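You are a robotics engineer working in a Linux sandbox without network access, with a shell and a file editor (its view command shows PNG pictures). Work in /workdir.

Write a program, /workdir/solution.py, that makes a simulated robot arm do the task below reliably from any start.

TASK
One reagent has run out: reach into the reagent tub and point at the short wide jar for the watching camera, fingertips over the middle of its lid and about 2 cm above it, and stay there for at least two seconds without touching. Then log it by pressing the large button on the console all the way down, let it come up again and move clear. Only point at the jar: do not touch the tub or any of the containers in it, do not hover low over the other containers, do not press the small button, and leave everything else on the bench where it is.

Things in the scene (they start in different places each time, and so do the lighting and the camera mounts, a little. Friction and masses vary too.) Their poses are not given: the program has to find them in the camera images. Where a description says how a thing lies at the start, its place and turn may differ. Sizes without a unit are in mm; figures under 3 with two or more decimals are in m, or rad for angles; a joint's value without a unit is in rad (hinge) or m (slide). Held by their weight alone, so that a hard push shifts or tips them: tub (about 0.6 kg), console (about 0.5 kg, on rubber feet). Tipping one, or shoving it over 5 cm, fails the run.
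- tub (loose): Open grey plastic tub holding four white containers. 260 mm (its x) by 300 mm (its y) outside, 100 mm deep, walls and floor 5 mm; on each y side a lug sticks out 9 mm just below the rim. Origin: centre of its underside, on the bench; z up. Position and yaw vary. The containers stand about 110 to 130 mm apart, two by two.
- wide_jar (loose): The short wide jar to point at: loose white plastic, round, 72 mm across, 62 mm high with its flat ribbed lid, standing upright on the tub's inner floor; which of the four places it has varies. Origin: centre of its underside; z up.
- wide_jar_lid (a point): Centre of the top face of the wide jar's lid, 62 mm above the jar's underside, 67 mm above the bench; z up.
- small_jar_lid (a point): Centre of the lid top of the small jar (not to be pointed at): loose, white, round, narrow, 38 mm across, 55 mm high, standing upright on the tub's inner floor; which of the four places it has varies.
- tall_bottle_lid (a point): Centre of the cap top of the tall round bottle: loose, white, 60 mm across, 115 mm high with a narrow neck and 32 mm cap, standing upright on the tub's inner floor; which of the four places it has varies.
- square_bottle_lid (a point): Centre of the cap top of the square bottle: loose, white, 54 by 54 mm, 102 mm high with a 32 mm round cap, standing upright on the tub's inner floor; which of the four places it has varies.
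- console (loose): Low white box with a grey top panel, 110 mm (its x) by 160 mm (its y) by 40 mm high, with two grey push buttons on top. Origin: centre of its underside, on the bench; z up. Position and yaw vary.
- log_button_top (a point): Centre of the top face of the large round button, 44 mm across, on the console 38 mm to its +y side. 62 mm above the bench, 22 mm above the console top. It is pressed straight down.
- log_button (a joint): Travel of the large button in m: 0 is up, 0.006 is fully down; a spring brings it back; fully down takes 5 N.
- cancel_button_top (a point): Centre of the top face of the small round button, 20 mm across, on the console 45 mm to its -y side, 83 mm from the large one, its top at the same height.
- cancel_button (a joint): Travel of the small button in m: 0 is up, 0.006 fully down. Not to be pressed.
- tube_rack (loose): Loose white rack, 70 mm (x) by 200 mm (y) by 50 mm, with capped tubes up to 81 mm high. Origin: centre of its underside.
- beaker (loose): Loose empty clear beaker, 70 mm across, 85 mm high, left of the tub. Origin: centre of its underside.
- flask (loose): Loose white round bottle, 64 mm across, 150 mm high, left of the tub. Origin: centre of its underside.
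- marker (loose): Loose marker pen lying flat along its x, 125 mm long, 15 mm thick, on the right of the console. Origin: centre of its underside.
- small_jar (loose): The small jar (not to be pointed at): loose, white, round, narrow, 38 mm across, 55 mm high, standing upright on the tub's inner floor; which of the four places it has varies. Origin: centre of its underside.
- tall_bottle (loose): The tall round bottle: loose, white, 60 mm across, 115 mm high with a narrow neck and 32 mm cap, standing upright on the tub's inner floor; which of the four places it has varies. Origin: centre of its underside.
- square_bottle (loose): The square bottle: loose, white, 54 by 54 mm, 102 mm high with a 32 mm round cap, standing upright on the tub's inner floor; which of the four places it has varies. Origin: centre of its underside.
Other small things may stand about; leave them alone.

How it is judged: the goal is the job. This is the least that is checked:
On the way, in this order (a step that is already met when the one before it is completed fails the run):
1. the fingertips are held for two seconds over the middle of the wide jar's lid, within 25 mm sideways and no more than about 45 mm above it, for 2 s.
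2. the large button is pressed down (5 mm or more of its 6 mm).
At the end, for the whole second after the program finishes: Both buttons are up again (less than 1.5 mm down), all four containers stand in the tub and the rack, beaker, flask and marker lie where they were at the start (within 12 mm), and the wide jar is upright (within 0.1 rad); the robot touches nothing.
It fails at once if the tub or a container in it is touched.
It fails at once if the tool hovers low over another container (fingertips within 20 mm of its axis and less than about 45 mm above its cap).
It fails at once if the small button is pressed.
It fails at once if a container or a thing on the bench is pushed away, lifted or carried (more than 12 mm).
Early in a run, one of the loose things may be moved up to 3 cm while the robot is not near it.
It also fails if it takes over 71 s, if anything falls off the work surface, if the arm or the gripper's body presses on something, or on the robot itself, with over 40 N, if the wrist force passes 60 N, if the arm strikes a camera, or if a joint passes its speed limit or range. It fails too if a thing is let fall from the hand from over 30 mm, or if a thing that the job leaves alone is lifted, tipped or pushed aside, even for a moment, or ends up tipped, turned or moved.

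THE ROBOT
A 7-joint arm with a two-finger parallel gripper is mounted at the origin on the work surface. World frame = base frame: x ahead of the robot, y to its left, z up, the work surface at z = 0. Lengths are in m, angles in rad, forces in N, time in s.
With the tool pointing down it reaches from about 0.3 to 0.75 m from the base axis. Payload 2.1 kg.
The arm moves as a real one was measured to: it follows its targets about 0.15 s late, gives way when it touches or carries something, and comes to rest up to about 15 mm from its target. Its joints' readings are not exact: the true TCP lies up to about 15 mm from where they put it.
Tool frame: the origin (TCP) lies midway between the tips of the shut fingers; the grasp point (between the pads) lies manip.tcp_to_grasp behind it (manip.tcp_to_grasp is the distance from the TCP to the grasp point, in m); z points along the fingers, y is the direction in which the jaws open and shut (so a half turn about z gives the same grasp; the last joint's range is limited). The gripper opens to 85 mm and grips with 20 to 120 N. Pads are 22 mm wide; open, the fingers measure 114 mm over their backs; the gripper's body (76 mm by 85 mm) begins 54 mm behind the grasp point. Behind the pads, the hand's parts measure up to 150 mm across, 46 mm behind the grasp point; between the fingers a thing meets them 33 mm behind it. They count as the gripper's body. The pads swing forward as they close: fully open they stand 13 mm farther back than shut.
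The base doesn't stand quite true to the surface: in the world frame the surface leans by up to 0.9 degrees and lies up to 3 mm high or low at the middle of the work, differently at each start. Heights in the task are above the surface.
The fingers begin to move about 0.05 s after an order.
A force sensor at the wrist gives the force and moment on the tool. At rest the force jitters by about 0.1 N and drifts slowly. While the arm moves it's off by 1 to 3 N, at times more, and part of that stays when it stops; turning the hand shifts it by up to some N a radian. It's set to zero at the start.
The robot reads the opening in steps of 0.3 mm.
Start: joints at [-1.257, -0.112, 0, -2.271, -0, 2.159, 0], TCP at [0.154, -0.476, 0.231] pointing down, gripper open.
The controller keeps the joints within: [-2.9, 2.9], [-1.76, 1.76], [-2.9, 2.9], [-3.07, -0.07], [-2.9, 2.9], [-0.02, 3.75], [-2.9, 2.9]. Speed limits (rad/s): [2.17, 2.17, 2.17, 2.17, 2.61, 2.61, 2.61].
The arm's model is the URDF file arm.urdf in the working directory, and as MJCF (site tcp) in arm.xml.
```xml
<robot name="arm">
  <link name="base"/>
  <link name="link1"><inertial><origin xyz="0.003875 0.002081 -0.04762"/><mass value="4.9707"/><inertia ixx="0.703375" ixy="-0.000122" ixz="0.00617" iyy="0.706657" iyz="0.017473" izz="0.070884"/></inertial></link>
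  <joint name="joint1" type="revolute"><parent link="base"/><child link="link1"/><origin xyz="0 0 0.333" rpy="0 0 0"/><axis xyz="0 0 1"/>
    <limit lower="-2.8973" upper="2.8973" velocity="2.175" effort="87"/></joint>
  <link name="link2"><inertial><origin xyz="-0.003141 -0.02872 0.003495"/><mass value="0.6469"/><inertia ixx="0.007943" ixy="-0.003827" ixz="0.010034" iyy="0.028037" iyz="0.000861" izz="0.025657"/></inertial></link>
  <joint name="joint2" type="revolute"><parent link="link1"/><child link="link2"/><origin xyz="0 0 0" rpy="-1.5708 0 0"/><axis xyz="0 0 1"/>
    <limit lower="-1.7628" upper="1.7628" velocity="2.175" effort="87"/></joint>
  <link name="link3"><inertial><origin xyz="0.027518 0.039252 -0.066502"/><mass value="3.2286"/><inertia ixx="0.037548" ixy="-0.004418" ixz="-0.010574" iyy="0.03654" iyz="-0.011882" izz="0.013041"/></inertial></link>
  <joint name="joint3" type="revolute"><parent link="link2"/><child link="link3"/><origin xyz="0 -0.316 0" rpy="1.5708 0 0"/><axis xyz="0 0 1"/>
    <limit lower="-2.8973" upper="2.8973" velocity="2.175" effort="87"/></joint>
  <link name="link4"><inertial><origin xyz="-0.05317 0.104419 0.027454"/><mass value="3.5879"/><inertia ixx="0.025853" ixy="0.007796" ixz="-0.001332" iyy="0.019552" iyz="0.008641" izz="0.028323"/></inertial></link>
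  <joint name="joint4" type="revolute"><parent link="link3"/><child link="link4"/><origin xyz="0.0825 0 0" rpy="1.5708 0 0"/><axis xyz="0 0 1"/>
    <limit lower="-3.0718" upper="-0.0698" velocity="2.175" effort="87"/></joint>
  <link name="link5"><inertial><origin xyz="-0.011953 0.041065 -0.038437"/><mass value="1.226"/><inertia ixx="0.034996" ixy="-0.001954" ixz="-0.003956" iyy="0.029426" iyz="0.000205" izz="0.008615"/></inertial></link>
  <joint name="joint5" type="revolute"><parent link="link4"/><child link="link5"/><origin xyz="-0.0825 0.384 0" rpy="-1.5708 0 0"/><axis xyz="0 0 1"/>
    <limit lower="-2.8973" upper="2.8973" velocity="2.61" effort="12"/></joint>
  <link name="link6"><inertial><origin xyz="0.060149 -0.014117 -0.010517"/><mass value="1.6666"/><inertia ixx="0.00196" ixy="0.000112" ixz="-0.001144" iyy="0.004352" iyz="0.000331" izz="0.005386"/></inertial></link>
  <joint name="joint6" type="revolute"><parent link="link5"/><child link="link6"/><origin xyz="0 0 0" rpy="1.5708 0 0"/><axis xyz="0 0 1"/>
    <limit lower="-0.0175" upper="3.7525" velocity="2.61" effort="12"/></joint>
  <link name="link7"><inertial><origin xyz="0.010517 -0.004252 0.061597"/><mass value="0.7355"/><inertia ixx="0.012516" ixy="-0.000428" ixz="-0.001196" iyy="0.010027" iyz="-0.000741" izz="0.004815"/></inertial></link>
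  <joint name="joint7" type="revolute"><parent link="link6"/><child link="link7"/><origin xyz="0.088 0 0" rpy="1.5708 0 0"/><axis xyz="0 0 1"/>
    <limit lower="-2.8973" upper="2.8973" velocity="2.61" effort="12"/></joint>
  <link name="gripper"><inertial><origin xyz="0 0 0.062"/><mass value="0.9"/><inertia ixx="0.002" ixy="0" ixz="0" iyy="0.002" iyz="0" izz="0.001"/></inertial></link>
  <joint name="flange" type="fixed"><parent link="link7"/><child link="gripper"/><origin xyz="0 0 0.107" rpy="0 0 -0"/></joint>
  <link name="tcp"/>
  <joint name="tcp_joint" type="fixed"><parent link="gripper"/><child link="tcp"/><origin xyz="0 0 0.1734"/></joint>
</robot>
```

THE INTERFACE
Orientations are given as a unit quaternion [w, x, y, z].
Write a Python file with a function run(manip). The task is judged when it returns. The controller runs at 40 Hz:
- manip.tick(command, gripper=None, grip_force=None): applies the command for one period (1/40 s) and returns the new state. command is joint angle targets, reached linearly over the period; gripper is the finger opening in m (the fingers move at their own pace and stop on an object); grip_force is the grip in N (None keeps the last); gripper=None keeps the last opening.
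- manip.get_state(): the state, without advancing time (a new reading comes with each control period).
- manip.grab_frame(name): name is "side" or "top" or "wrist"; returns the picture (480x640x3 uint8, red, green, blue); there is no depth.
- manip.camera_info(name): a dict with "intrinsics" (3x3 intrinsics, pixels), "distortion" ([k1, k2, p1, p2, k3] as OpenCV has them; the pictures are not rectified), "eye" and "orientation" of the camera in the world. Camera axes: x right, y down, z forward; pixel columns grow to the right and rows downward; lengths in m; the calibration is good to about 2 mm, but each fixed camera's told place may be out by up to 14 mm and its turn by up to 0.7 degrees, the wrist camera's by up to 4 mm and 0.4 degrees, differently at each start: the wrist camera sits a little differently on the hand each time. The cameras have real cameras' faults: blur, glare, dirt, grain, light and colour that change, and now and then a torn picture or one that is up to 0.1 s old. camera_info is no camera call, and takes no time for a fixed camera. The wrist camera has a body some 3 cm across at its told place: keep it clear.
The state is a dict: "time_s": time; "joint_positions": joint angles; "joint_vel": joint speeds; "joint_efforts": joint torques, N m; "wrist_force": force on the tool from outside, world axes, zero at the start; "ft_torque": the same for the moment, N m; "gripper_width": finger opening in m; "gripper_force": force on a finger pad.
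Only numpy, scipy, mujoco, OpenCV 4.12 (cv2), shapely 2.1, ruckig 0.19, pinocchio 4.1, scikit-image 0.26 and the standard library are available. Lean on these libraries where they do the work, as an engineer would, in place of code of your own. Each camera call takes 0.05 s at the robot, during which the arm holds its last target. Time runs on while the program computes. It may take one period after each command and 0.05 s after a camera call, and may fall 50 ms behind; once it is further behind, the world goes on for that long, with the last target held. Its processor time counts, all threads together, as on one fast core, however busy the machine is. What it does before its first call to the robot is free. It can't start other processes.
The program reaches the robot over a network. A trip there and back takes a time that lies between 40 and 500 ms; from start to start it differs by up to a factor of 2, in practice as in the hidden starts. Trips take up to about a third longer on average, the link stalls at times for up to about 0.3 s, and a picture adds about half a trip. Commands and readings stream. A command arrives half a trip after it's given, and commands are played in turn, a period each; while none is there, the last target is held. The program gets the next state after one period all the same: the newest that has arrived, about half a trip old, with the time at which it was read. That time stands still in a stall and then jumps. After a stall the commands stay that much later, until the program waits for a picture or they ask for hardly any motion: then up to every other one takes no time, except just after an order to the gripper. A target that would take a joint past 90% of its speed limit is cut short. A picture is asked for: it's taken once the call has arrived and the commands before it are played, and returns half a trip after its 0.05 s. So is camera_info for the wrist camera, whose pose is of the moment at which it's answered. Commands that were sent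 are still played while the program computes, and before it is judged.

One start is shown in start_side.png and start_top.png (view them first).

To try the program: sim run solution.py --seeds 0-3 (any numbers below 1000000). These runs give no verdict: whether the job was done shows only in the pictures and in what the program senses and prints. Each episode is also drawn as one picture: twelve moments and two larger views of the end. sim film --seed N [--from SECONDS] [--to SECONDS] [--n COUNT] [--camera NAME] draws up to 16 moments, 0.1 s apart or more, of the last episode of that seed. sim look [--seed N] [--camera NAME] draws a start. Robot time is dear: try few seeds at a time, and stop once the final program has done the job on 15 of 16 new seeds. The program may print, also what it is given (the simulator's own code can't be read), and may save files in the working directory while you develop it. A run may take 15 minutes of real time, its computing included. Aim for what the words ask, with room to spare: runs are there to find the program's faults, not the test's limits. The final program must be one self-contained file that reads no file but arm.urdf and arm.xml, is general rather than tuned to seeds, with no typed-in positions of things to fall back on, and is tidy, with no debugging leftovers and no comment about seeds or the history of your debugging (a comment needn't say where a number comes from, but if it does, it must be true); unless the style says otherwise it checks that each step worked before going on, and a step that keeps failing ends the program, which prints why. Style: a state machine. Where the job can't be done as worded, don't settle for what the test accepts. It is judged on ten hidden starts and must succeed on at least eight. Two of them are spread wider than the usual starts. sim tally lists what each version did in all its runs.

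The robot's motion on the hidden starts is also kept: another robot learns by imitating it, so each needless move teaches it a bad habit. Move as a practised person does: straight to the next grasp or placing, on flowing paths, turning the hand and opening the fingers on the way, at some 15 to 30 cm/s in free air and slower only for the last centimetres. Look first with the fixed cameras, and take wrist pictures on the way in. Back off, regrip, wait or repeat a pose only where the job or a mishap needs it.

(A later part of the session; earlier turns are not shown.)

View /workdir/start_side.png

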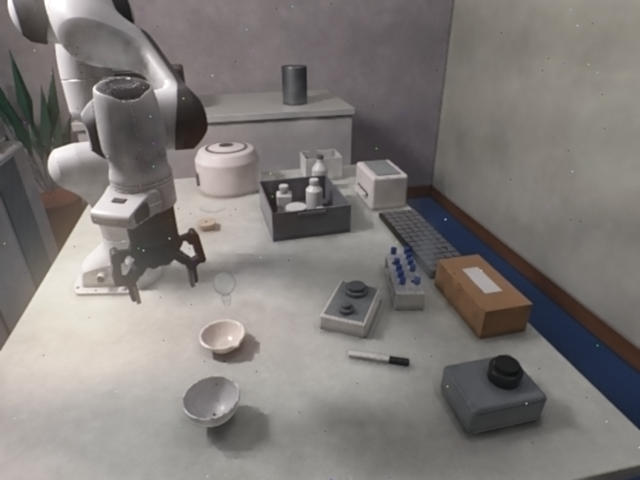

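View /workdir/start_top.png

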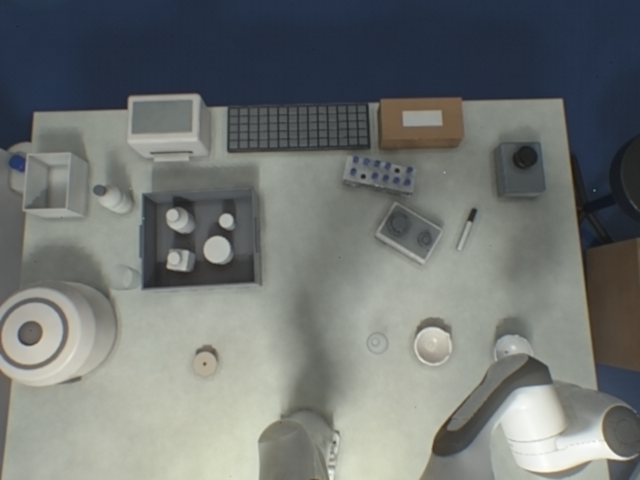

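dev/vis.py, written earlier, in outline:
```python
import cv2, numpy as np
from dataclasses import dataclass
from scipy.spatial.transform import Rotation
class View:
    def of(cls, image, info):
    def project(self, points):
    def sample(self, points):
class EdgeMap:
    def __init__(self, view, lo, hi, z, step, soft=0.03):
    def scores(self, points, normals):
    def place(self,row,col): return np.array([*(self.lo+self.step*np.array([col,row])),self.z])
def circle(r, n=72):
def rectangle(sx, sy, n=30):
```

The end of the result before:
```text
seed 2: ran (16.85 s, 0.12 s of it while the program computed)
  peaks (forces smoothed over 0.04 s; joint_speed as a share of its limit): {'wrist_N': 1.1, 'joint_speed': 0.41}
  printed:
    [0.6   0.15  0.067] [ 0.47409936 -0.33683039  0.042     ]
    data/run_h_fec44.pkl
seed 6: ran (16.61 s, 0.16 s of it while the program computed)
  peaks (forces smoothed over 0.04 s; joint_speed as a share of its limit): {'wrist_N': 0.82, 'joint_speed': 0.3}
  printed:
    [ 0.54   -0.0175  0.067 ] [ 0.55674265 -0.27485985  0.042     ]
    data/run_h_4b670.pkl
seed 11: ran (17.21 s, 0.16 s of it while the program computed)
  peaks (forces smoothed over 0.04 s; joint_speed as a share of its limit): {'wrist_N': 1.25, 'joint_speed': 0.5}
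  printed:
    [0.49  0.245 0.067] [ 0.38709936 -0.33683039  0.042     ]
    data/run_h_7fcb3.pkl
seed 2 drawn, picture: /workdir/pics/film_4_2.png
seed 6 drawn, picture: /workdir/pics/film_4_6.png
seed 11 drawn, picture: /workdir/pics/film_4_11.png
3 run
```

```bash
cd /workdir; cat > dev/b.py <<'E'
import pickle,cv2,numpy as np,mujoco,glob
from scipy.spatial.transform import Rotation as Ro
np.set_printoptions(precision=1,suppress=True,linewidth=200)
m=mujoco.MjModel.from_xml_path('arm.xml');D=mujoco.MjData(m)
def fk(q):
    D.qpos[:]=q;mujoco.mj_kinematics(m,D);return D.site_xpos[0].copy(),D.site_xmat[0].reshape(3,3).copy()
rows=[]
for f in sorted(glob.glob('data/run_h_*')):
    d=pickle.load(open(f,'rb'));print(f)
    W=[x for x in d['frames'] if x[0]=='wrist']
    rows.append(np.hstack([W[i][1] for i in (1,3,9,11)]))
    for n,i,s,k in d['infos']:
        if n!='wrist':continue
        p,R=fk(s['joint_positions']);Rc=Ro.from_quat(i['orientation'],scalar_first=True).as_matrix()
        c=d['ticks'][max(k-1,0)][0]
        print(1e3*R.T@(i['eye']-p),10*Ro.from_matrix(R.T@Rc).as_rotvec(degrees=True),'err',1e3*(p-fk(c)[0]),1e3*(s['joint_positions']-c),s['wrist_force'])
    print([round(x[3]['time_s']-x[2]['time_s'],2) for x in W])
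    print(np.array([1e3*(fk(W[i][3]['joint_positions'])[0]-fk(W[i+1][3]['joint_positions'])[0]) for i in range(0,12,2)]).tolist().__repr__()[:0],np.array([1e3*(fk(W[i][3]['joint_positions'])[0]-fk(W[i+1][3]['joint_positions'])[0]) for i in range(0,12,2)]).ravel())
for c,s in d['ticks'][::6]: print('%.3f'%s['time_s'],1e3*fk(c)[0],1e3*(fk(s['joint_positions'])[0]-fk(c)[0]),1e3*(s['joint_positions']-c),s['wrist_force'])
cv2.imwrite('m.png',np.vstack(rows)[...,::-1])
E
python dev/b.py
```

View /workdir/m.png

```text
data/run_h_4b670.pkl
[ -84.1   -0.9 -143. ] [-149.7  150.2 -890.7] err [-0.   0.1 -1.7] [-0.   4.  -0.   0.6  0.   0.3 -0. ] [-0.1  0.   0.1]
[ -84.1   -0.9 -143. ] [-149.7  150.2 -890.7] err [-1.8 -0.1 -2.4] [-16.5  -9.2  16.2 -20.8   0.   22.    1.2] [-1.1 -0.3 -0.1]
[ -84.    -0.9 -143.1] [-149.7  150.2 -890.7] err [-2.3  0.2 -2.1] [-16.5   9.   16.2  10.7   0.  -21.    1.2] [-1.1 -0.1  0.1]
[ -84.1   -0.9 -143. ] [-149.7  150.2 -890.7] err [ 3.7 -0.2 -4.1] [-16.5   2.   16.2 -14.1   0.   36.1   1.2] [-1.  -0.2  0.1]
[ -84.    -0.9 -143. ] [-149.7  150.2 -890.7] err [ 0.8 -0.6 -2.8] [  8.7 -10.6  -8.7 -28.7   0.   41.4   1.2] [-0.5 -0.   0.1]
[ -84.1   -0.9 -143. ] [-149.7  150.2 -890.7] err [-1.9  0.7 -2.2] [  8.7   9.5  -8.7  12.6   0.  -21.4   1.2] [-0.7  0.1  0.2]
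[ -84.1   -0.9 -143. ] [-149.7  150.2 -890.7] err [-2.3  0.7 -2.2] [  8.7   8.   -8.8  10.7   0.  -20.4   1.2] [-0.6  0.1  0.3]
[0.13, 0.13, 0.13, 0.14, 0.14, 0.13, 0.13, 0.13, 0.13, 0.13, 0.13, 0.13]
 [-0.1 -0.  -0.  -0.5  0.  -0.1  0.5 -0.   0.2 -0.  -0.  -0.1 -0.4  0.2 -0.1 -0.4  0.2 -0.1]
data/run_h_7fcb3.pkl
[ -84.1   -0.9 -143. ] [-149.7  150.2 -890.7] err [-0.   0.1 -1.7] [ 0.   4.  -0.   0.6  0.   0.3 -0. ] [ 0.2  0.1 -0.1]
[ -84.1   -0.9 -143. ] [-149.7  150.2 -890.7] err [ 0.7  1.4 -3. ] [-17.6  -9.   18.5 -25.9   2.1  41.   13. ] [ 0.5  0.2 -0. ]
[ -84.1   -0.9 -143. ] [-149.7  150.2 -890.7] err [-2.5 -0.  -2.3] [-17.5   9.3  18.3  10.9   2.1 -20.7  13. ] [0.4 0.3 0.2]
[ -84.1   -0.9 -143. ] [-149.7  150.2 -890.7] err [ 2.9  2.6 -4.1] [-17.2   2.1  18.3 -13.9   2.1  36.   13. ] [0.4 0.1 0. ]
[ -84.    -0.9 -143. ] [-149.7  150.2 -890.7] err [-2.1  1.3 -2.6] [ 15.3  -5.4 -16.9 -14.8   2.1  12.5 -23.9] [ 0.2 -0.2  0.1]
[ -84.1   -0.9 -143. ] [-149.7  150.2 -890.7] err [-2.3  1.  -1.8] [ 15.1   8.5 -16.8  10.6   2.1 -21.6 -23.9] [ 0.1 -0.1  0.1]
[ -84.1   -0.9 -143. ] [-149.7  150.2 -890.7] err [-2.8  0.9 -2.1] [ 15.1   7.4 -16.8   8.6   2.1 -19.7 -23.9] [ 0.2 -0.1  0.2]
[0.17, 0.17, 0.17, 0.17, 0.17, 0.17, 0.17, 0.17, 0.17, 0.17, 0.17, 0.17]
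 [-0.1  0.2 -0.1 -0.4 -0.2 -0.1  0.4  0.2  0.2 -0.7 -0.6 -0.1 -0.3  0.2 -0.1 -0.3  0.3 -0.1]
data/run_h_fec44.pkl
[ -84.1   -0.9 -143. ] [-149.7  150.2 -890.7] err [-0.   0.1 -1.7] [-0.   4.  -0.   0.6  0.   0.3  0. ] [ 0.1  0.1 -0. ]
[ -84.1   -0.9 -143. ] [-149.7  150.2 -890.7] err [ 0.8  1.1 -2.8] [-17.2 -10.9  18.3 -29.1   0.   41.4   9.3] [-0.   0.2  0.3]
[ -84.1   -0.9 -143. ] [-149.7  150.2 -890.7] err [-2.3  0.6 -2.4] [-17.2   9.9  18.1  12.4   0.  -21.    9.3] [-0.1  0.2 -0. ]
[ -84.1   -0.9 -143. ] [-149.7  150.2 -890.7] err [ 3.6  1.9 -4.2] [-16.9   1.4  18.1 -14.2   0.   35.4   9.3] [-0.   0.3 -0.3]
[ -84.1   -0.9 -143. ] [-149.7  150.2 -890.7] err [-3.   1.2 -2.3] [ 15.   -7.6 -15.9 -17.2   0.   11.5 -13. ] [-0. -0. -0.]
[ -84.1   -0.9 -143. ] [-149.7  150.2 -890.7] err [-2.4  0.3 -1.9] [ 14.8   9.  -15.9  12.    0.  -21.8 -13. ] [ 0.  -0.   0.1]
[ -84.1   -0.9 -143. ] [-149.7  150.2 -890.7] err [-2.8  0.3 -2.2] [ 14.8   7.9 -15.9  10.    0.  -20.2 -13. ] [-0.1  0.1  0.3]
[0.15, 0.15, 0.15, 0.14, 0.15, 0.15, 0.15, 0.14, 0.15, 0.15, 0.14, 0.15]
 [-0.   0.2 -0.1 -0.5 -0.2 -0.1  0.5  0.1  0.2 -0.7 -0.7 -0.1 -0.3  0.2 -0.1 -0.4  0.3 -0.1]
0.467 [ 154.3 -475.5  231.4] [-0.   0.1 -1.7] [-0.   4.  -0.   0.6  0.   0.3  0. ] [ 0.1 -0.1 -0. ]
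0.617 [ 154.5 -475.2  231.4] [-0.2 -0.3 -1.7] [-0.6  4.7  0.   1.4  0.   0.2 -0. ] [-0.   0.  -0.1]
0.767 [ 156.  -473.1  231.3] [-1.7 -2.3 -1.6] [-4.7  9.   0.   6.5  0.  -0.5 -0. ] [ 0.  -0.1 -0.2]
0.917 [ 159.7 -467.9  231.1] [-5.4 -7.5 -1.5] [-15.2  19.9  -0.   19.    0.   -2.3  -0. ] [-0.1 -0.3 -0.1]
1.067 [ 166.4 -458.6  230.8] [-10.2 -15.5  -1.9] [-30.1  38.9   0.2  39.4  -0.   -5.2  -0. ] [-0.4 -0.8  0.6]
1.217 [ 176.4 -444.5  230.3] [-13.7 -24.1  -3.9] [-45.1  64.8   1.6  63.1   0.   -8.9  -0. ] [-1.  -1.3  0.1]
1.367 [ 190.1 -425.3  229.7] [-17.5 -32.2  -4.8] [-63.   85.8   3.5  83.    0.  -12.7   0. ] [-0.6 -1.2 -1.5]
1.517 [ 207.3 -401.1  228.9] [-22.  -39.5  -4.1] [-84.   98.2   5.3  95.7   0.  -15.9   0. ] [ 0.8 -0.1 -1.2]
1.667 [ 228.1 -371.9  227.9] [-26.4 -45.8  -3.4] [-107.5  104.4    7.6  100.8    0.   -17.8   -0. ] [-1.4  0.  -0.8]
1.817 [ 252.  -338.3  226.7] [-30.6 -51.4  -3. ] [-132.8  104.4   10.2   98.5    0.   -18.3   -0. ] [ 0.6  0.6 -1. ]
1.967 [ 278.7 -300.9  225.4] [-34.3 -56.1  -2.5] [-158.3   95.1   12.9   87.6    0.   -18.4   -0. ] [-0.2  0.6  0.1]
2.117 [ 307.6 -260.4  224. ] [-37.7 -59.7  -1.9] [-181.1   74.    15.5   67.6    0.   -19.7    0.3] [-0.1  0.5 -1.3]
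2.267 [ 338.  -217.7  222.6] [-40.7 -61.7  -1.1] [-197.1   41.3   17.9   39.5    0.   -23.6    3. ] [ 1.3 -0.7 -0.6]
2.417 [ 369.3 -173.8  221.1] [-43.5 -62.1  -0.1] [-203.     0.5   19.4    6.2   -0.   -30.4    6.2] [-2.   1.1  0.3]
2.567 [ 400.8 -129.6  219.6] [-46.2 -61.4   1.6] [-198.1  -45.4   20.3  -31.8    0.   -34.3    8.3] [ 0.1 -0.4  1.4]
2.717 [431.7 -86.2 218.1] [-49.9 -58.8   2.4] [-183.3  -98.7   20.8  -84.1    0.   -21.6    9.2] [-0.9  1.6 -2.4]
2.867 [461.4 -44.5 216.7] [-51.4 -56.3   3.7] [-162.8 -135.6   20.9 -124.7    0.    -6.5    9.3] [-1.3  0.9  0.3]
3.017 [489.2  -5.4 215.3] [-49.5 -53.5   4.7] [-140.7 -149.8   20.9 -146.7   -0.     6.5    9.3] [ 0.3 -0.3  0. ]
3.167 [514.6  30.2 214.1] [-46.3 -49.2   4.2] [-118.8 -148.5   20.9 -157.4    0.    18.5    9.3] [0.8 0.1 0.3]
3.317 [537.   61.6 213. ] [-41.4 -43.8   3.1] [ -98.4 -139.2   20.9 -159.9    0.    31.5    9.3] [ 1.2 -1.  -0.2]
3.467 [556.1  88.3 212.1] [-35.1 -37.3   1.9] [ -80.6 -125.9   20.9 -156.6    0.    47.1    9.3] [-1.5  1.   0.4]
3.617 [571.5 110.  211.4] [-27.7 -30.    0.6] [ -65.2 -109.6   20.9 -147.6   -0.    63.     9.3] [-1.1 -0.8  0.2]
3.767 [583.4 126.6 210.8] [-20.  -22.5  -0.6] [ -52.1  -91.    20.9 -133.     0.    75.5    9.3] [-1.   1.7 -0.2]
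3.917 [591.7 138.3 210.4] [-14.3 -15.4  -1.6] [ -41.2  -71.3   20.9 -111.1    0.    73.3    9.3] [0.2 1.4 0.4]
4.067 [596.8 145.5 210.2] [-9.1 -9.1 -2. ] [-32.3 -51.7  20.8 -85.7   0.   65.1   9.3] [ 1.4  0.1 -0.9]
4.217 [599.3 149.  210. ] [-4.7 -3.9 -2.4] [-25.1 -33.7  20.3 -61.6   0.   56.4   9.3] [ 0.1  0.8 -0. ]
4.367 [600. 150. 210.] [-1.3 -0.3 -2.9] [-19.9 -19.8  19.5 -42.5   0.   49.    9.3] [-0.4  0.6 -0.1]
4.667 [600. 150. 210.] [ 0.8  1.2 -2.9] [-17.2 -10.9  18.5 -29.3   0.   42.    9.3] [0.  0.4 0.3]
4.817 [600. 150. 210.] [ 0.8  1.1 -2.8] [-17.2 -11.   18.3 -29.1   0.   41.5   9.3] [0.1 0.4 0.1]
4.967 [600. 150. 210.] [ 0.8  1.1 -2.8] [-17.2 -10.9  18.3 -29.1   0.   41.4   9.3] [0.1 0.3 0.2]
5.333 [600.  150.  209.4] [ 0.8  1.1 -2.3] [-17.2 -11.5  18.3 -28.4   0.   40.2   9.3] [0.1 0.3 0.1]
5.483 [600.  150.  203.4] [0.7 1.1 3.8] [-17.2 -17.8  18.3 -21.    0.   26.5   9.3] [-0.   0.6  0.2]
5.633 [600.  150.  189.9] [ 0.4  1.  15.4] [-17.2 -29.6  18.3  -5.7   0.   -3.7   9.3] [-0.3  0.5  0.7]
5.783 [600.  150.  172.9] [-1.5  0.6 23.6] [-17.2 -35.6  18.3  11.6   0.  -41.2   9.3] [-0.1  0.3  1.3]
5.933 [600.  150.  158.4] [-4.1 -0.  21.7] [-17.2 -28.3  18.2  22.1   0.  -65.5   9.3] [-0.7 -1.4 -0.7]
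6.083 [600. 150. 151.] [-4.   0.  10.8] [-17.2 -11.2  18.2  18.6   0.  -50.5   9.3] [-1.1  0.1 -0.1]
6.383 [600. 150. 150.] [-2.6  0.4 -2.6] [-17.2   9.9  18.1  12.4  -0.  -22.5   9.3] [-0.2  0.2  0.1]
6.533 [600. 150. 150.] [-2.3  0.5 -2.5] [-17.2   9.9  18.1  12.4   0.  -21.2   9.3] [0.2 0.1 0. ]
6.683 [600. 150. 150.] [-2.3  0.6 -2.4] [-17.1   9.9  18.1  12.4   0.  -21.    9.3] [-0.2  0.2 -0.2]
7.042 [600.  150.  150.1] [-2.2  0.6 -2.5] [-17.2  10.   18.1  12.4   0.  -20.8   9.3] [-0.1  0.  -0.1]
7.192 [600.  150.  153.7] [-2.3  0.6 -6.2] [-17.1  15.   18.2   9.5   0.  -13.    9.3] [0.1 0.2 0. ]
7.342 [600. 150. 165.] [ -2.2   0.6 -17.3] [-17.2  29.8  18.1   0.1   0.   11.4   9.3] [-0.4  0.3 -0.3]
7.492 [600.  150.  181.4] [ -0.5   1.  -29.5] [-17.1  44.3  18.1 -14.1   0.   47.5   9.3] [ 0.2  0.3 -1. ]
7.642 [600.  150.  197.4] [  5.    2.3 -30.7] [-17.   42.9  18.1 -25.   -0.   80.9   9.3] [ 0.5 -0.1  0. ]
7.792 [600.  150.  207.4] [  6.    2.6 -21.7] [-16.9  27.   18.1 -25.5   0.   74.4   9.3] [-0.8  0.8  0.1]
7.942 [600. 150. 210.] [ 5.   2.3 -9.3] [-16.9   8.9  18.1 -18.3   0.   50.3   9.3] [-0.8  0.1  0.5]
8.242 [600. 150. 210.] [ 3.6  1.9 -4.2] [-16.9   1.4  18.1 -14.2   0.   35.7   9.3] [-0.2  0.4 -0.1]
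8.392 [600. 150. 210.] [ 3.6  1.9 -4.2] [-16.9   1.5  18.1 -14.2   0.   35.5   9.3] [-0.   0.4 -0.2]
8.758 [600. 150. 210.] [ 3.6  1.9 -4.2] [-16.9   1.5  18.1 -14.2  -0.   35.4   9.3] [-0.1  0.4 -0.1]
8.908 [599.7 149.  210. ] [ 3.8  2.9 -4.2] [-15.5   2.9  18.1 -12.1   0.   34.8   9.3] [-0.1  0.4 -0.1]
9.058 [598.1 142.8 209.9] [ 5.4  8.9 -4. ] [-6.3 11.6 17.9  0.7  0.  30.6  9.3] [-0.1  0.3  0.1]
9.208 [594.3 128.1 209.6] [ 9.5 20.8 -3.9] [15.7 31.6 13.5 29.8  0.  20.1  9.3] [ 0.3  0.8 -1. ]
9.358 [588.  103.4 209. ] [16.5 36.  -4.2] [50.5 62.   2.1 72.5  0.   3.8  9.3] [0.6 1.7 1.1]
9.508 [579.   68.6 208.3] [22.4 49.6 -5.6] [ 80.4  88.1  -4.2 105.9  -0.  -12.6   9.3] [-0.6 -0.3 -1.2]
9.658 [567.7  25.  207.4] [25.4 59.7 -5.1] [105.9  98.1  -7.9 120.9   0.  -28.9   6.6] [ 1.9  0.5 -0.1]
9.808 [554.7 -25.3 206.4] [25.8 67.2 -3.7] [129.1  92.4 -11.2 117.1   0.  -42.8   1.4] [ 0.9 -0.5 -1.6]
9.958 [540.6 -79.6 205.3] [24.  71.7 -2.6] [147.   74.8 -14.5  97.2   0.  -51.6  -3.9] [ 0.1 -1.2  0.7]
10.108 [ 526.4 -134.7  204.2] [22.5 72.5 -2.1] [155.3  49.1 -17.4  64.7   0.  -46.2  -8.7] [ 0.7 -0.8 -0.1]
10.258 [ 512.8 -187.4  203.1] [19.9 69.4 -1.9] [152.1  20.7 -19.4  27.8   0.  -35.1 -11.9] [ 0.2 -1.5  1.5]
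10.408 [ 500.5 -234.7  202.1] [16.3 62.8 -1.6] [138.   -4.3 -20.3  -4.3   0.  -24.2 -13. ] [-0.5 -0.9 -0.5]
10.558 [ 490.3 -274.1  201.3] [ 9.9 53.8 -0.3] [115.6 -30.3 -20.5 -36.1   0.  -11.8 -13. ] [ 0.5 -0.5 -0.9]
10.708 [ 482.6 -303.9  200.7] [ 2.2 43.4  0.5] [ 89.7 -49.7 -20.5 -61.6   0.    1.6 -13. ] [0.6 1.6 0.1]
10.858 [ 477.5 -323.5  200.3] [-1.8 30.6  0.7] [ 64.5 -48.1 -20.5 -60.9   0.    7.4 -13. ] [-0.6 -1.3  1.2]
11.008 [ 474.9 -333.7  200.1] [-3.5 17.  -0.6] [ 41.9 -33.  -20.5 -45.8   0.   10.5 -13. ] [ 0.2 -0.9  0.4]
11.158 [ 474.1 -336.7  200. ] [-4.4  6.  -2.1] [ 24.7 -17.2 -20.2 -29.1   0.   11.5 -13. ] [-0.1 -0.   0.1]
11.458 [ 474.1 -336.8  200. ] [-3.3  0.9 -2.3] [ 15.1  -7.6 -16.7 -17.2   0.   11.5 -13. ] [0.  0.2 0.1]
11.608 [ 474.1 -336.8  200. ] [-3.   1.3 -2.3] [ 15.1  -7.6 -15.9 -17.2   0.   11.5 -13. ] [-0.1  0.2 -0. ]
11.758 [ 474.1 -336.8  200. ] [-3.   1.2 -2.3] [ 15.   -7.6 -15.9 -17.2   0.   11.5 -13. ] [ 0.   0.1 -0. ]
12.117 [ 474.1 -336.8  199.5] [-3.   1.2 -1.8] [ 15.   -8.1 -15.9 -16.6   0.   10.4 -13. ] [ 0.1  0.1 -0. ]
12.267 [ 474.1 -336.8  194.5] [-3.   1.2  3.2] [ 15.  -14.2 -15.9 -10.9   0.   -1.3 -13. ] [ 0.1 -0.   0.1]
12.417 [ 474.1 -336.8  183.2] [-3.3  1.4 13.2] [ 15.  -26.1 -15.9   1.    0.  -27.4 -13. ] [-0.1  0.3  0.7]
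12.567 [ 474.1 -336.8  169.1] [-4.4  2.2 20.3] [ 14.9 -32.6 -15.9  14.7   0.  -58.7 -13. ] [0.3 0.3 0. ]
12.717 [ 474.1 -336.8  157. ] [-4.   1.7 18.6] [ 14.8 -25.7 -15.9  21.2   0.  -64.8 -13. ] [ 0.9 -0.4  1. ]
12.867 [ 474.1 -336.8  150.9] [-3.6  1.3  8.9] [ 14.8  -9.7 -15.9  17.    0.  -47.6 -13. ] [-0.1  1.6  0.4]
13.167 [ 474.1 -336.8  150. ] [-2.6  0.5 -2.1] [ 14.8   9.  -15.9  12.    0.  -23.  -13. ] [0.1 0.1 0.5]
13.317 [ 474.1 -336.8  150. ] [-2.4  0.4 -2. ] [ 14.8   9.  -15.9  12.    0.  -22.  -13. ] [0.1 0.1 0.2]
13.467 [ 474.1 -336.8  150. ] [-2.4  0.4 -1.9] [ 14.8   9.  -15.9  12.    0.  -21.9 -13. ] [-0.1  0.1  0.1]
13.833 [ 474.1 -336.8  149.9] [-2.4  0.3 -1.9] [ 14.8   8.9 -15.9  12.    0.  -22.  -13. ] [-0.1  0.1  0.2]
13.983 [ 474.1 -336.8  146.9] [-2.4  0.4  1.1] [ 14.8   4.3 -15.9  14.3   0.  -28.8 -13. ] [-0. -0. -0.]
14.133 [ 474.1 -336.8  137.5] [-2.5  0.4 10.3] [ 14.8 -10.1 -15.9  20.3   0.  -49.3 -13. ] [0.3 0.1 0.5]
14.283 [ 474.1 -336.8  123.8] [-3.3  1.  19.6] [ 14.8 -28.4 -15.9  21.1   0.  -68.2 -13. ] [0.1 0.3 0.4]
14.433 [ 474.1 -336.8  110.5] [-4.2  1.6 20.2] [ 14.8 -33.5 -15.9  16.1   0.  -69.1 -13. ] [ 0.  -0.7  0. ]
14.583 [ 474.1 -336.8  102.2] [-4.4  1.5 12.6] [ 14.8 -21.6 -15.9  11.5   0.  -53.5 -13. ] [-0.7  1.1 -0.2]
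14.733 [ 474.1 -336.8  100. ] [-3.8  1.   2.6] [ 14.8  -2.4 -15.9  10.    0.  -33.1 -13. ] [-0.1  0.3  0. ]
15.025 [ 474.1 -336.8  100. ] [-2.9  0.4 -2.3] [ 14.8   7.9 -15.9  10.    0.  -20.6 -13. ] [-0.1  0.1  0.3]
15.175 [ 474.1 -336.8  100. ] [-2.8  0.3 -2.2] [ 14.8   7.9 -15.9  10.    0.  -20.2 -13. ] [-0.1  0.4 -0. ]
```

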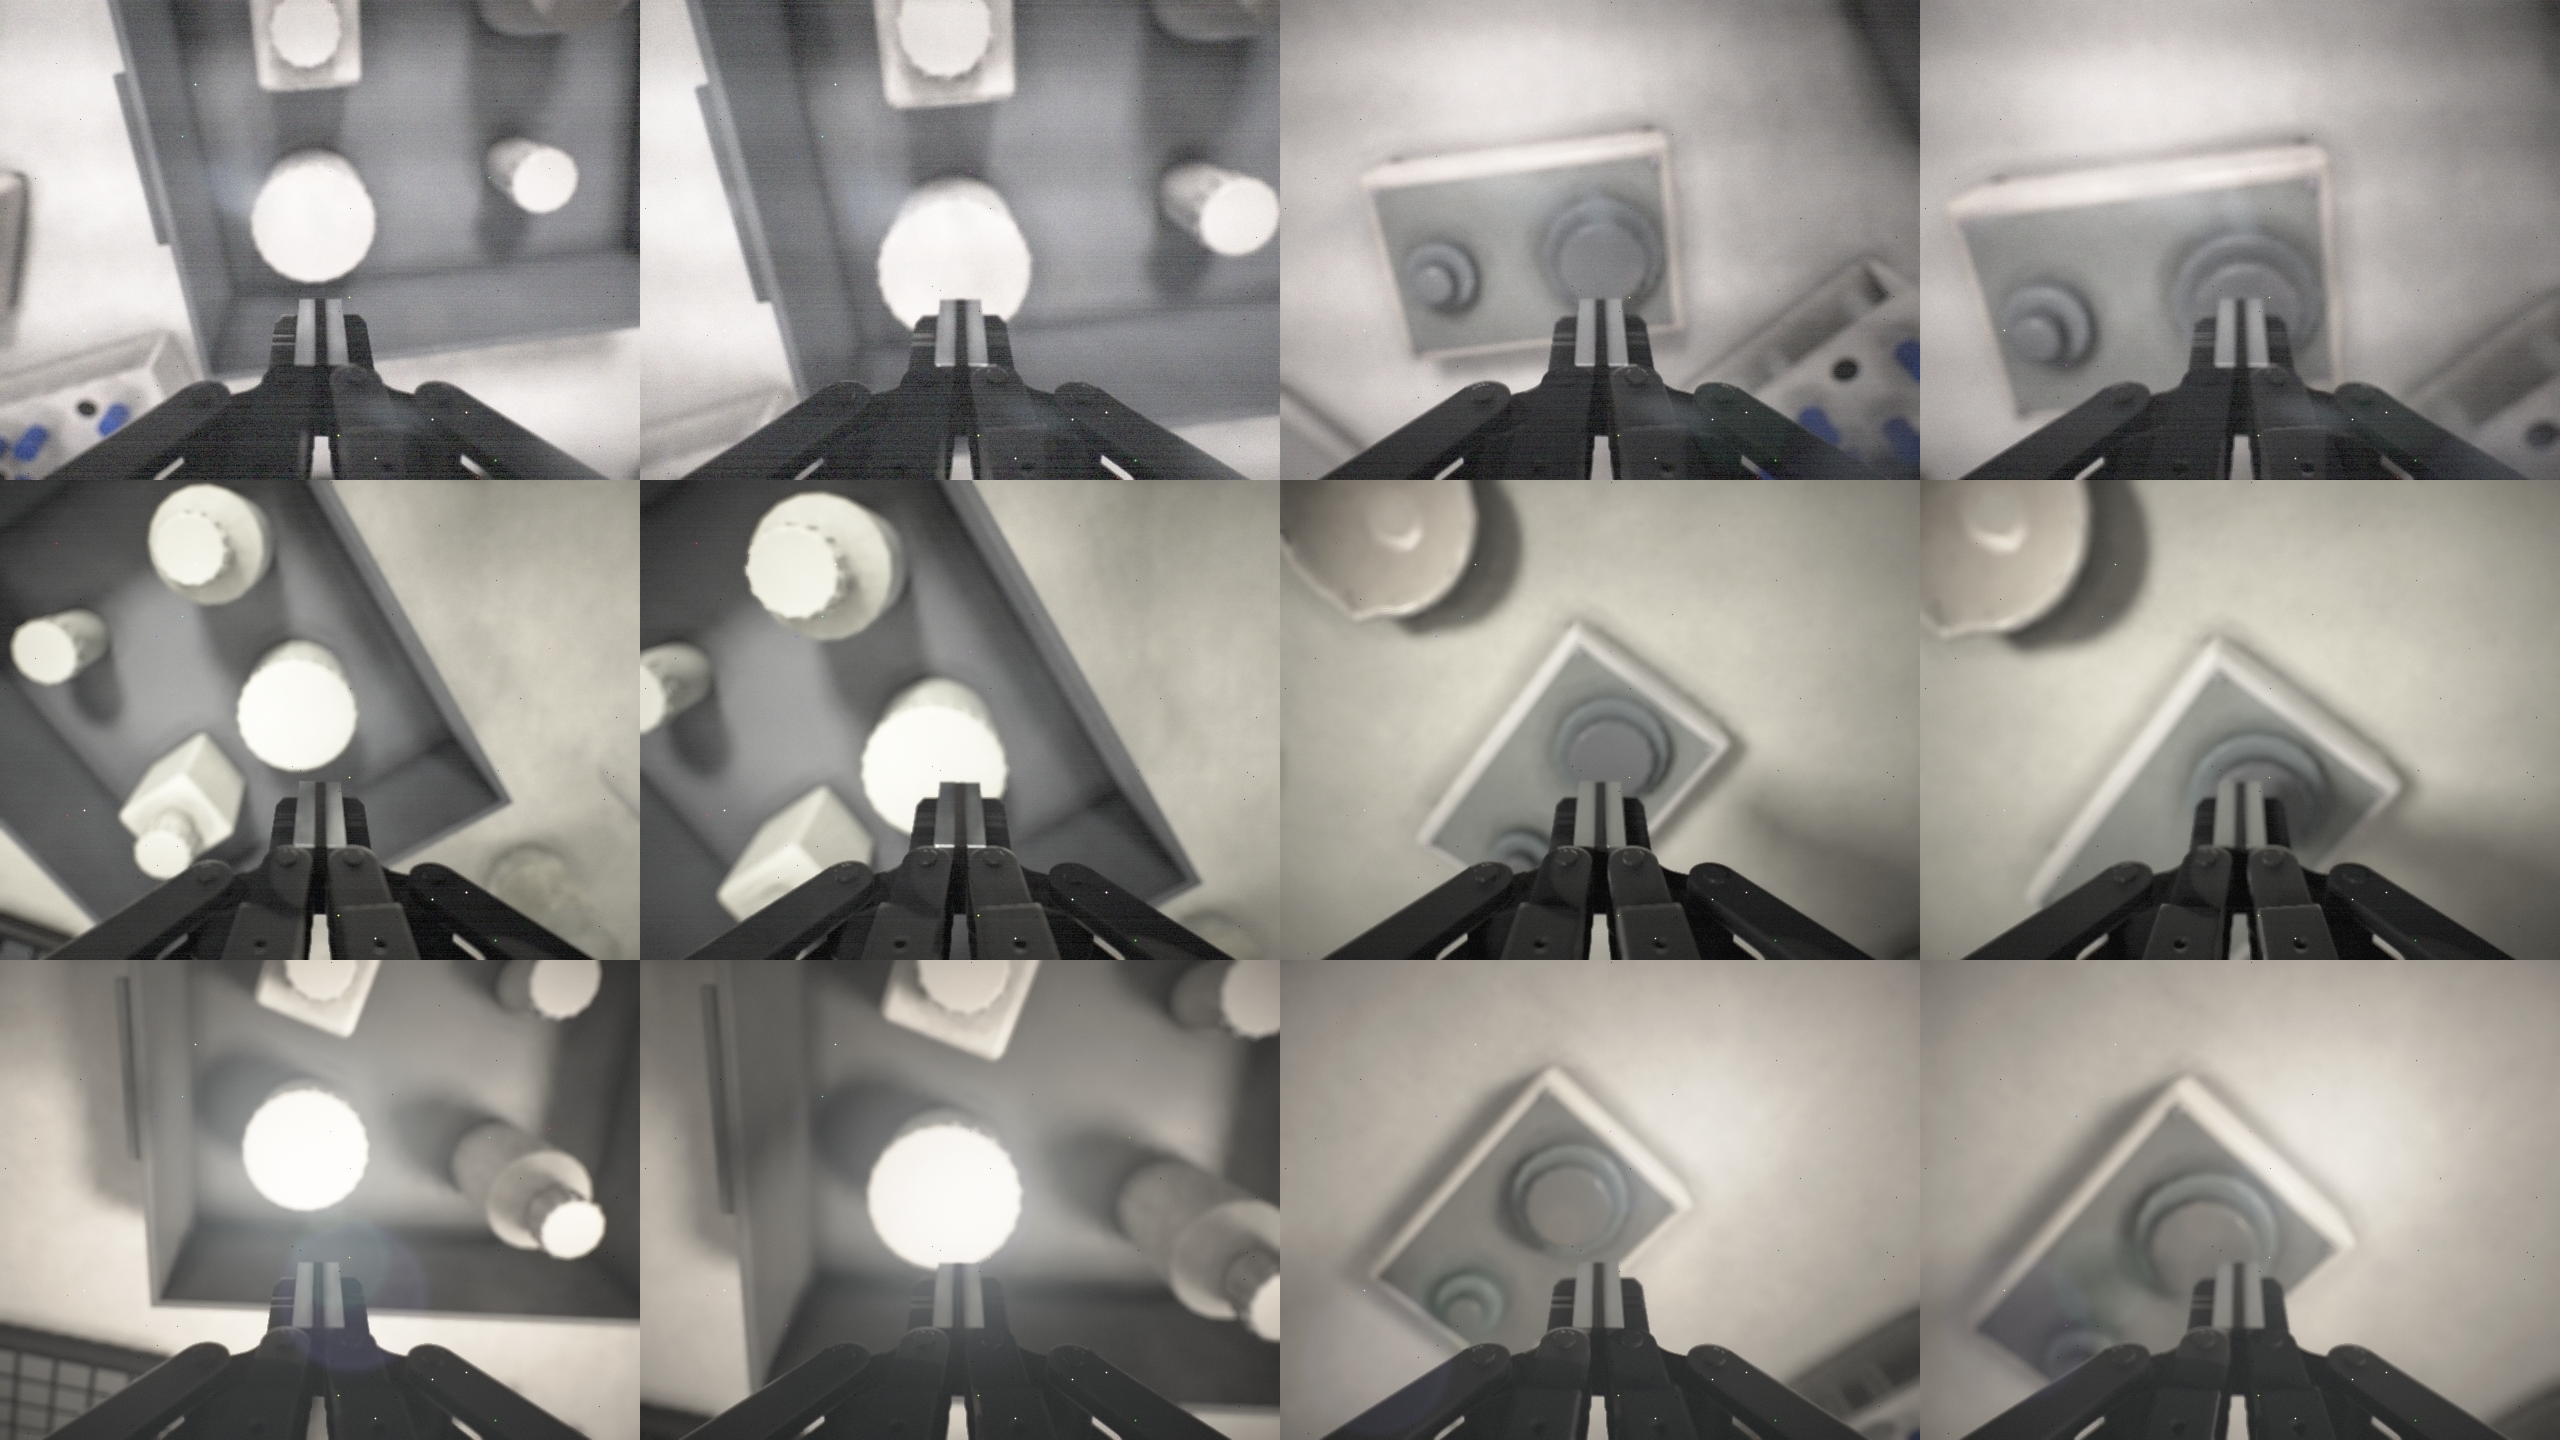

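```bash
cd /workdir; cat > dev/c.py <<'E'
import sys,pickle,glob,mujoco; sys.path.insert(0,'dev')
from vis import *
from scipy.optimize import least_squares
from scipy.ndimage import gaussian_filter1d
np.set_printoptions(precision=1,suppress=True,linewidth=200)
HAND=np.array([[285,285],[355,285],[385,310],[390,365],[450,370],[640,465],[640,480],[0,480],[0,465],[190,370],[250,365],[255,310]])
FREE=np.zeros((480,640),'u1');FREE[4:-4,4:-4]=1;cv2.fillPoly(FREE,[HAND],0)
def place(pose,p):
    return np.c_[p@rot(pose[3]).T+pose[:2],np.full(len(p),pose[2])]
def edges(v,pose,p,n,reach):
    t=np.linspace(-reach,reach,41)
    P=place(pose,(p[:,None]+t[None,:,None]*n[:,None]).reshape(-1,2)).reshape(len(p),-1,3)
    g=gaussian_filter1d(v.sample(P),.0008/(t[1]-t[0]),axis=1,order=1,mode='nearest')
    k=g.argmax(1);uv=v.project(P[np.arange(len(p)),k]);ij=np.clip(uv.round().astype(int),0,[639,479])
    ok=(k>0)&(k<40)&(FREE[ij[:,1],ij[:,0]]>0)&(g.max(1)>.3*np.median(g.max(1)))
    return uv,ok
def back(v,uv,z):
    r=np.c_[(uv-v.K[:2,2])/v.K.diagonal()[:2],np.ones(len(uv))]@v.R.T
    return (v.eye+r*((z-v.eye[2])/r[:,2:]))[:,:2]
def fit(v,pose,p,n,far=False):
    pose=np.array(pose,float)
    for reach in (.008,.004,.003):
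        uv,ok=edges(v,pose,p,n,reach)
        if far:
            d=pose[:2]-v.eye[:2];ok&=(p@d)/np.linalg.norm(d)/.036>-.5
        f=lambda x:(((back(v,uv[ok],x[2])-x[:2])@rot(x[3] if not far else 0)-p[ok])*n[ok]).sum(1)
        r=least_squares(f,pose,loss='cauchy',f_scale=.0005);pose=r.x
        if far: pose[3]=0
    return pose,r.fun,uv[ok]
if __name__=='__main__':
  ims=[]
  for f in sorted(glob.glob('data/run_h_*')):
    d=pickle.load(open(f,'rb'));print(f)
    W=[x for x in d['frames'] if x[0]=='wrist'][1::2];I=[x for x in d['infos'] if x[0]=='wrist'][1:]
    row=[]
    for k,(w,i) in enumerate(zip(W,I)):
        v=View.of(w[1],i[1]);c=v.eye[:2]*(1+.084/np.linalg.norm(v.eye[:2]));gray=cv2.GaussianBlur(cv2.cvtColor(w[1],cv2.COLOR_RGB2GRAY).astype('f4'),(0,0),1)
        if k<3:
            E=EdgeMap(v,c-.09,c+.09,.067,.002,.05);p,n=circle(.036);n=-n;S=E.scores(p,n);pose=[*E.place(*np.unravel_index(S.argmax(),S.shape)),0]
        elif k==3:
            E=EdgeMap(v,c-.16,c+.16,.04,.002,.02);p,n=rectangle(.098,.148);Y=np.radians(np.arange(-60,60,3));A=np.array([E.scores(p@rot(a).T,n@rot(a).T) for a in Y]);a,r,c=np.unravel_index(A.argmax(),A.shape);pose=[*E.place(r,c),Y[a]]
        o=[]
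        for gam in (1,2.2):
            v.gray=gray**gam;x,res,uv=fit(v,pose,p,n,k<3);o+=[x*[1e3,1e3,1e3,57.3],np.round(1e3*np.median(abs(res)),2)]
            if k>=3 and gam==1:
                L=(back(v,uv,x[2])-x[:2])@rot(x[3]);sz=[2e3*np.median(abs(L[abs(abs(L[:,j])-h)<.002,j])) for j,h in((0,.049),(1,.074))];o.append(np.array(sz))
        pose=x
        print(k,*o)
        im=w[1].copy()
        for u in uv:cv2.circle(im,tuple(u.round().astype(int)),1,(255,0,0),-1)
        if k>=3:
            for cy,r,z in((.038,.022,.022),(-.045,.01,.022),(.038,.03,.008),(-.045,.018,.008)):
                for u in v.project(place(x+[0,0,z,0],circle(r,24)[0]+[0,cy])):cv2.circle(im,tuple(u.round().astype(int)),1,(0,255,0),-1)
        if k in(0,3,4,5):row.append(im)
    ims.append(np.hstack(row))
  cv2.imwrite('m.png',np.vstack(ims)[...,::-1])
E
python dev/c.py
```

View /workdir/m.png

```text
data/run_h_4b670.pkl
0 [554.6 -19.2  80.1   0. ] 0.19 [555.2 -19.2  77.9   0. ] 0.15
1 [553.3 -18.   78.8   0. ] 0.13 [553.9 -18.   77.2   0. ] 0.12
2 [554.4 -19.   80.4   0. ] 0.2 [554.8 -19.1  78.5   0. ] 0.15
3 [ 558.8 -317.5   46.6  -19. ] 0.29 [ 97.4 148.4] [ 558.3 -317.1   48.   -18.9] 0.26
4 [ 558.9 -316.2   48.1  -19.4] 0.3 [ 97.4 148. ] [ 558.5 -315.8   49.1  -19.4] 0.3
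5 [ 558.5 -314.5   49.9  -19.4] 0.28 [ 98. 148.] [ 558.3 -314.2   50.5  -19.4] 0.19
data/run_h_7fcb3.pkl
0 [521.6 249.3  71.    0. ] 0.1 [522.5 249.5  68.6   0. ] 0.16
1 [520.  249.5  70.2   0. ] 0.15 [520.8 249.8  68.4   0. ] 0.14
2 [521.7 249.3  70.8   0. ] 0.13 [522.4 249.4  68.6   0. ] 0.13
3 [ 422.3 -386.9   41.4   13. ] 0.15 [ 97.8 148. ] [ 421.6 -386.6   42.4   13. ] 0.16
4 [ 422.1 -385.8   41.5   13. ] 0.15 [ 97.7 148.1] [ 421.6 -385.3   42.4   13. ] 0.16
5 [ 422.7 -385.2   37.4   13.1] 0.16 [ 98.  148.3] [ 422.1 -384.7   38.6   13. ] 0.15
data/run_h_fec44.pkl
0 [600.6 145.9  77.3   0. ] 0.15 [601. 146.  76.   0.] 0.14
1 [599.8 146.5  74.6   0. ] 0.15 [600.4 146.7  73.1   0. ] 0.15
2 [600.7 145.8  76.7   0. ] 0.16 [601.1 146.   75.3   0. ] 0.14
3 [ 482.6 -393.3   38.6   12.2] 0.16 [ 97.7 148.3] [ 482.1 -392.7   40.1   12.2] 0.27
4 [ 482.4 -392.1   38.9   12.4] 0.16 [ 97.9 148. ] [ 481.9 -391.4   40.3   12.4] 0.15
5 [ 482.2 -390.9   39.8   12.5] 0.14 [ 98. 148.] [ 481.8 -390.2   41.    12.5] 0.14
```

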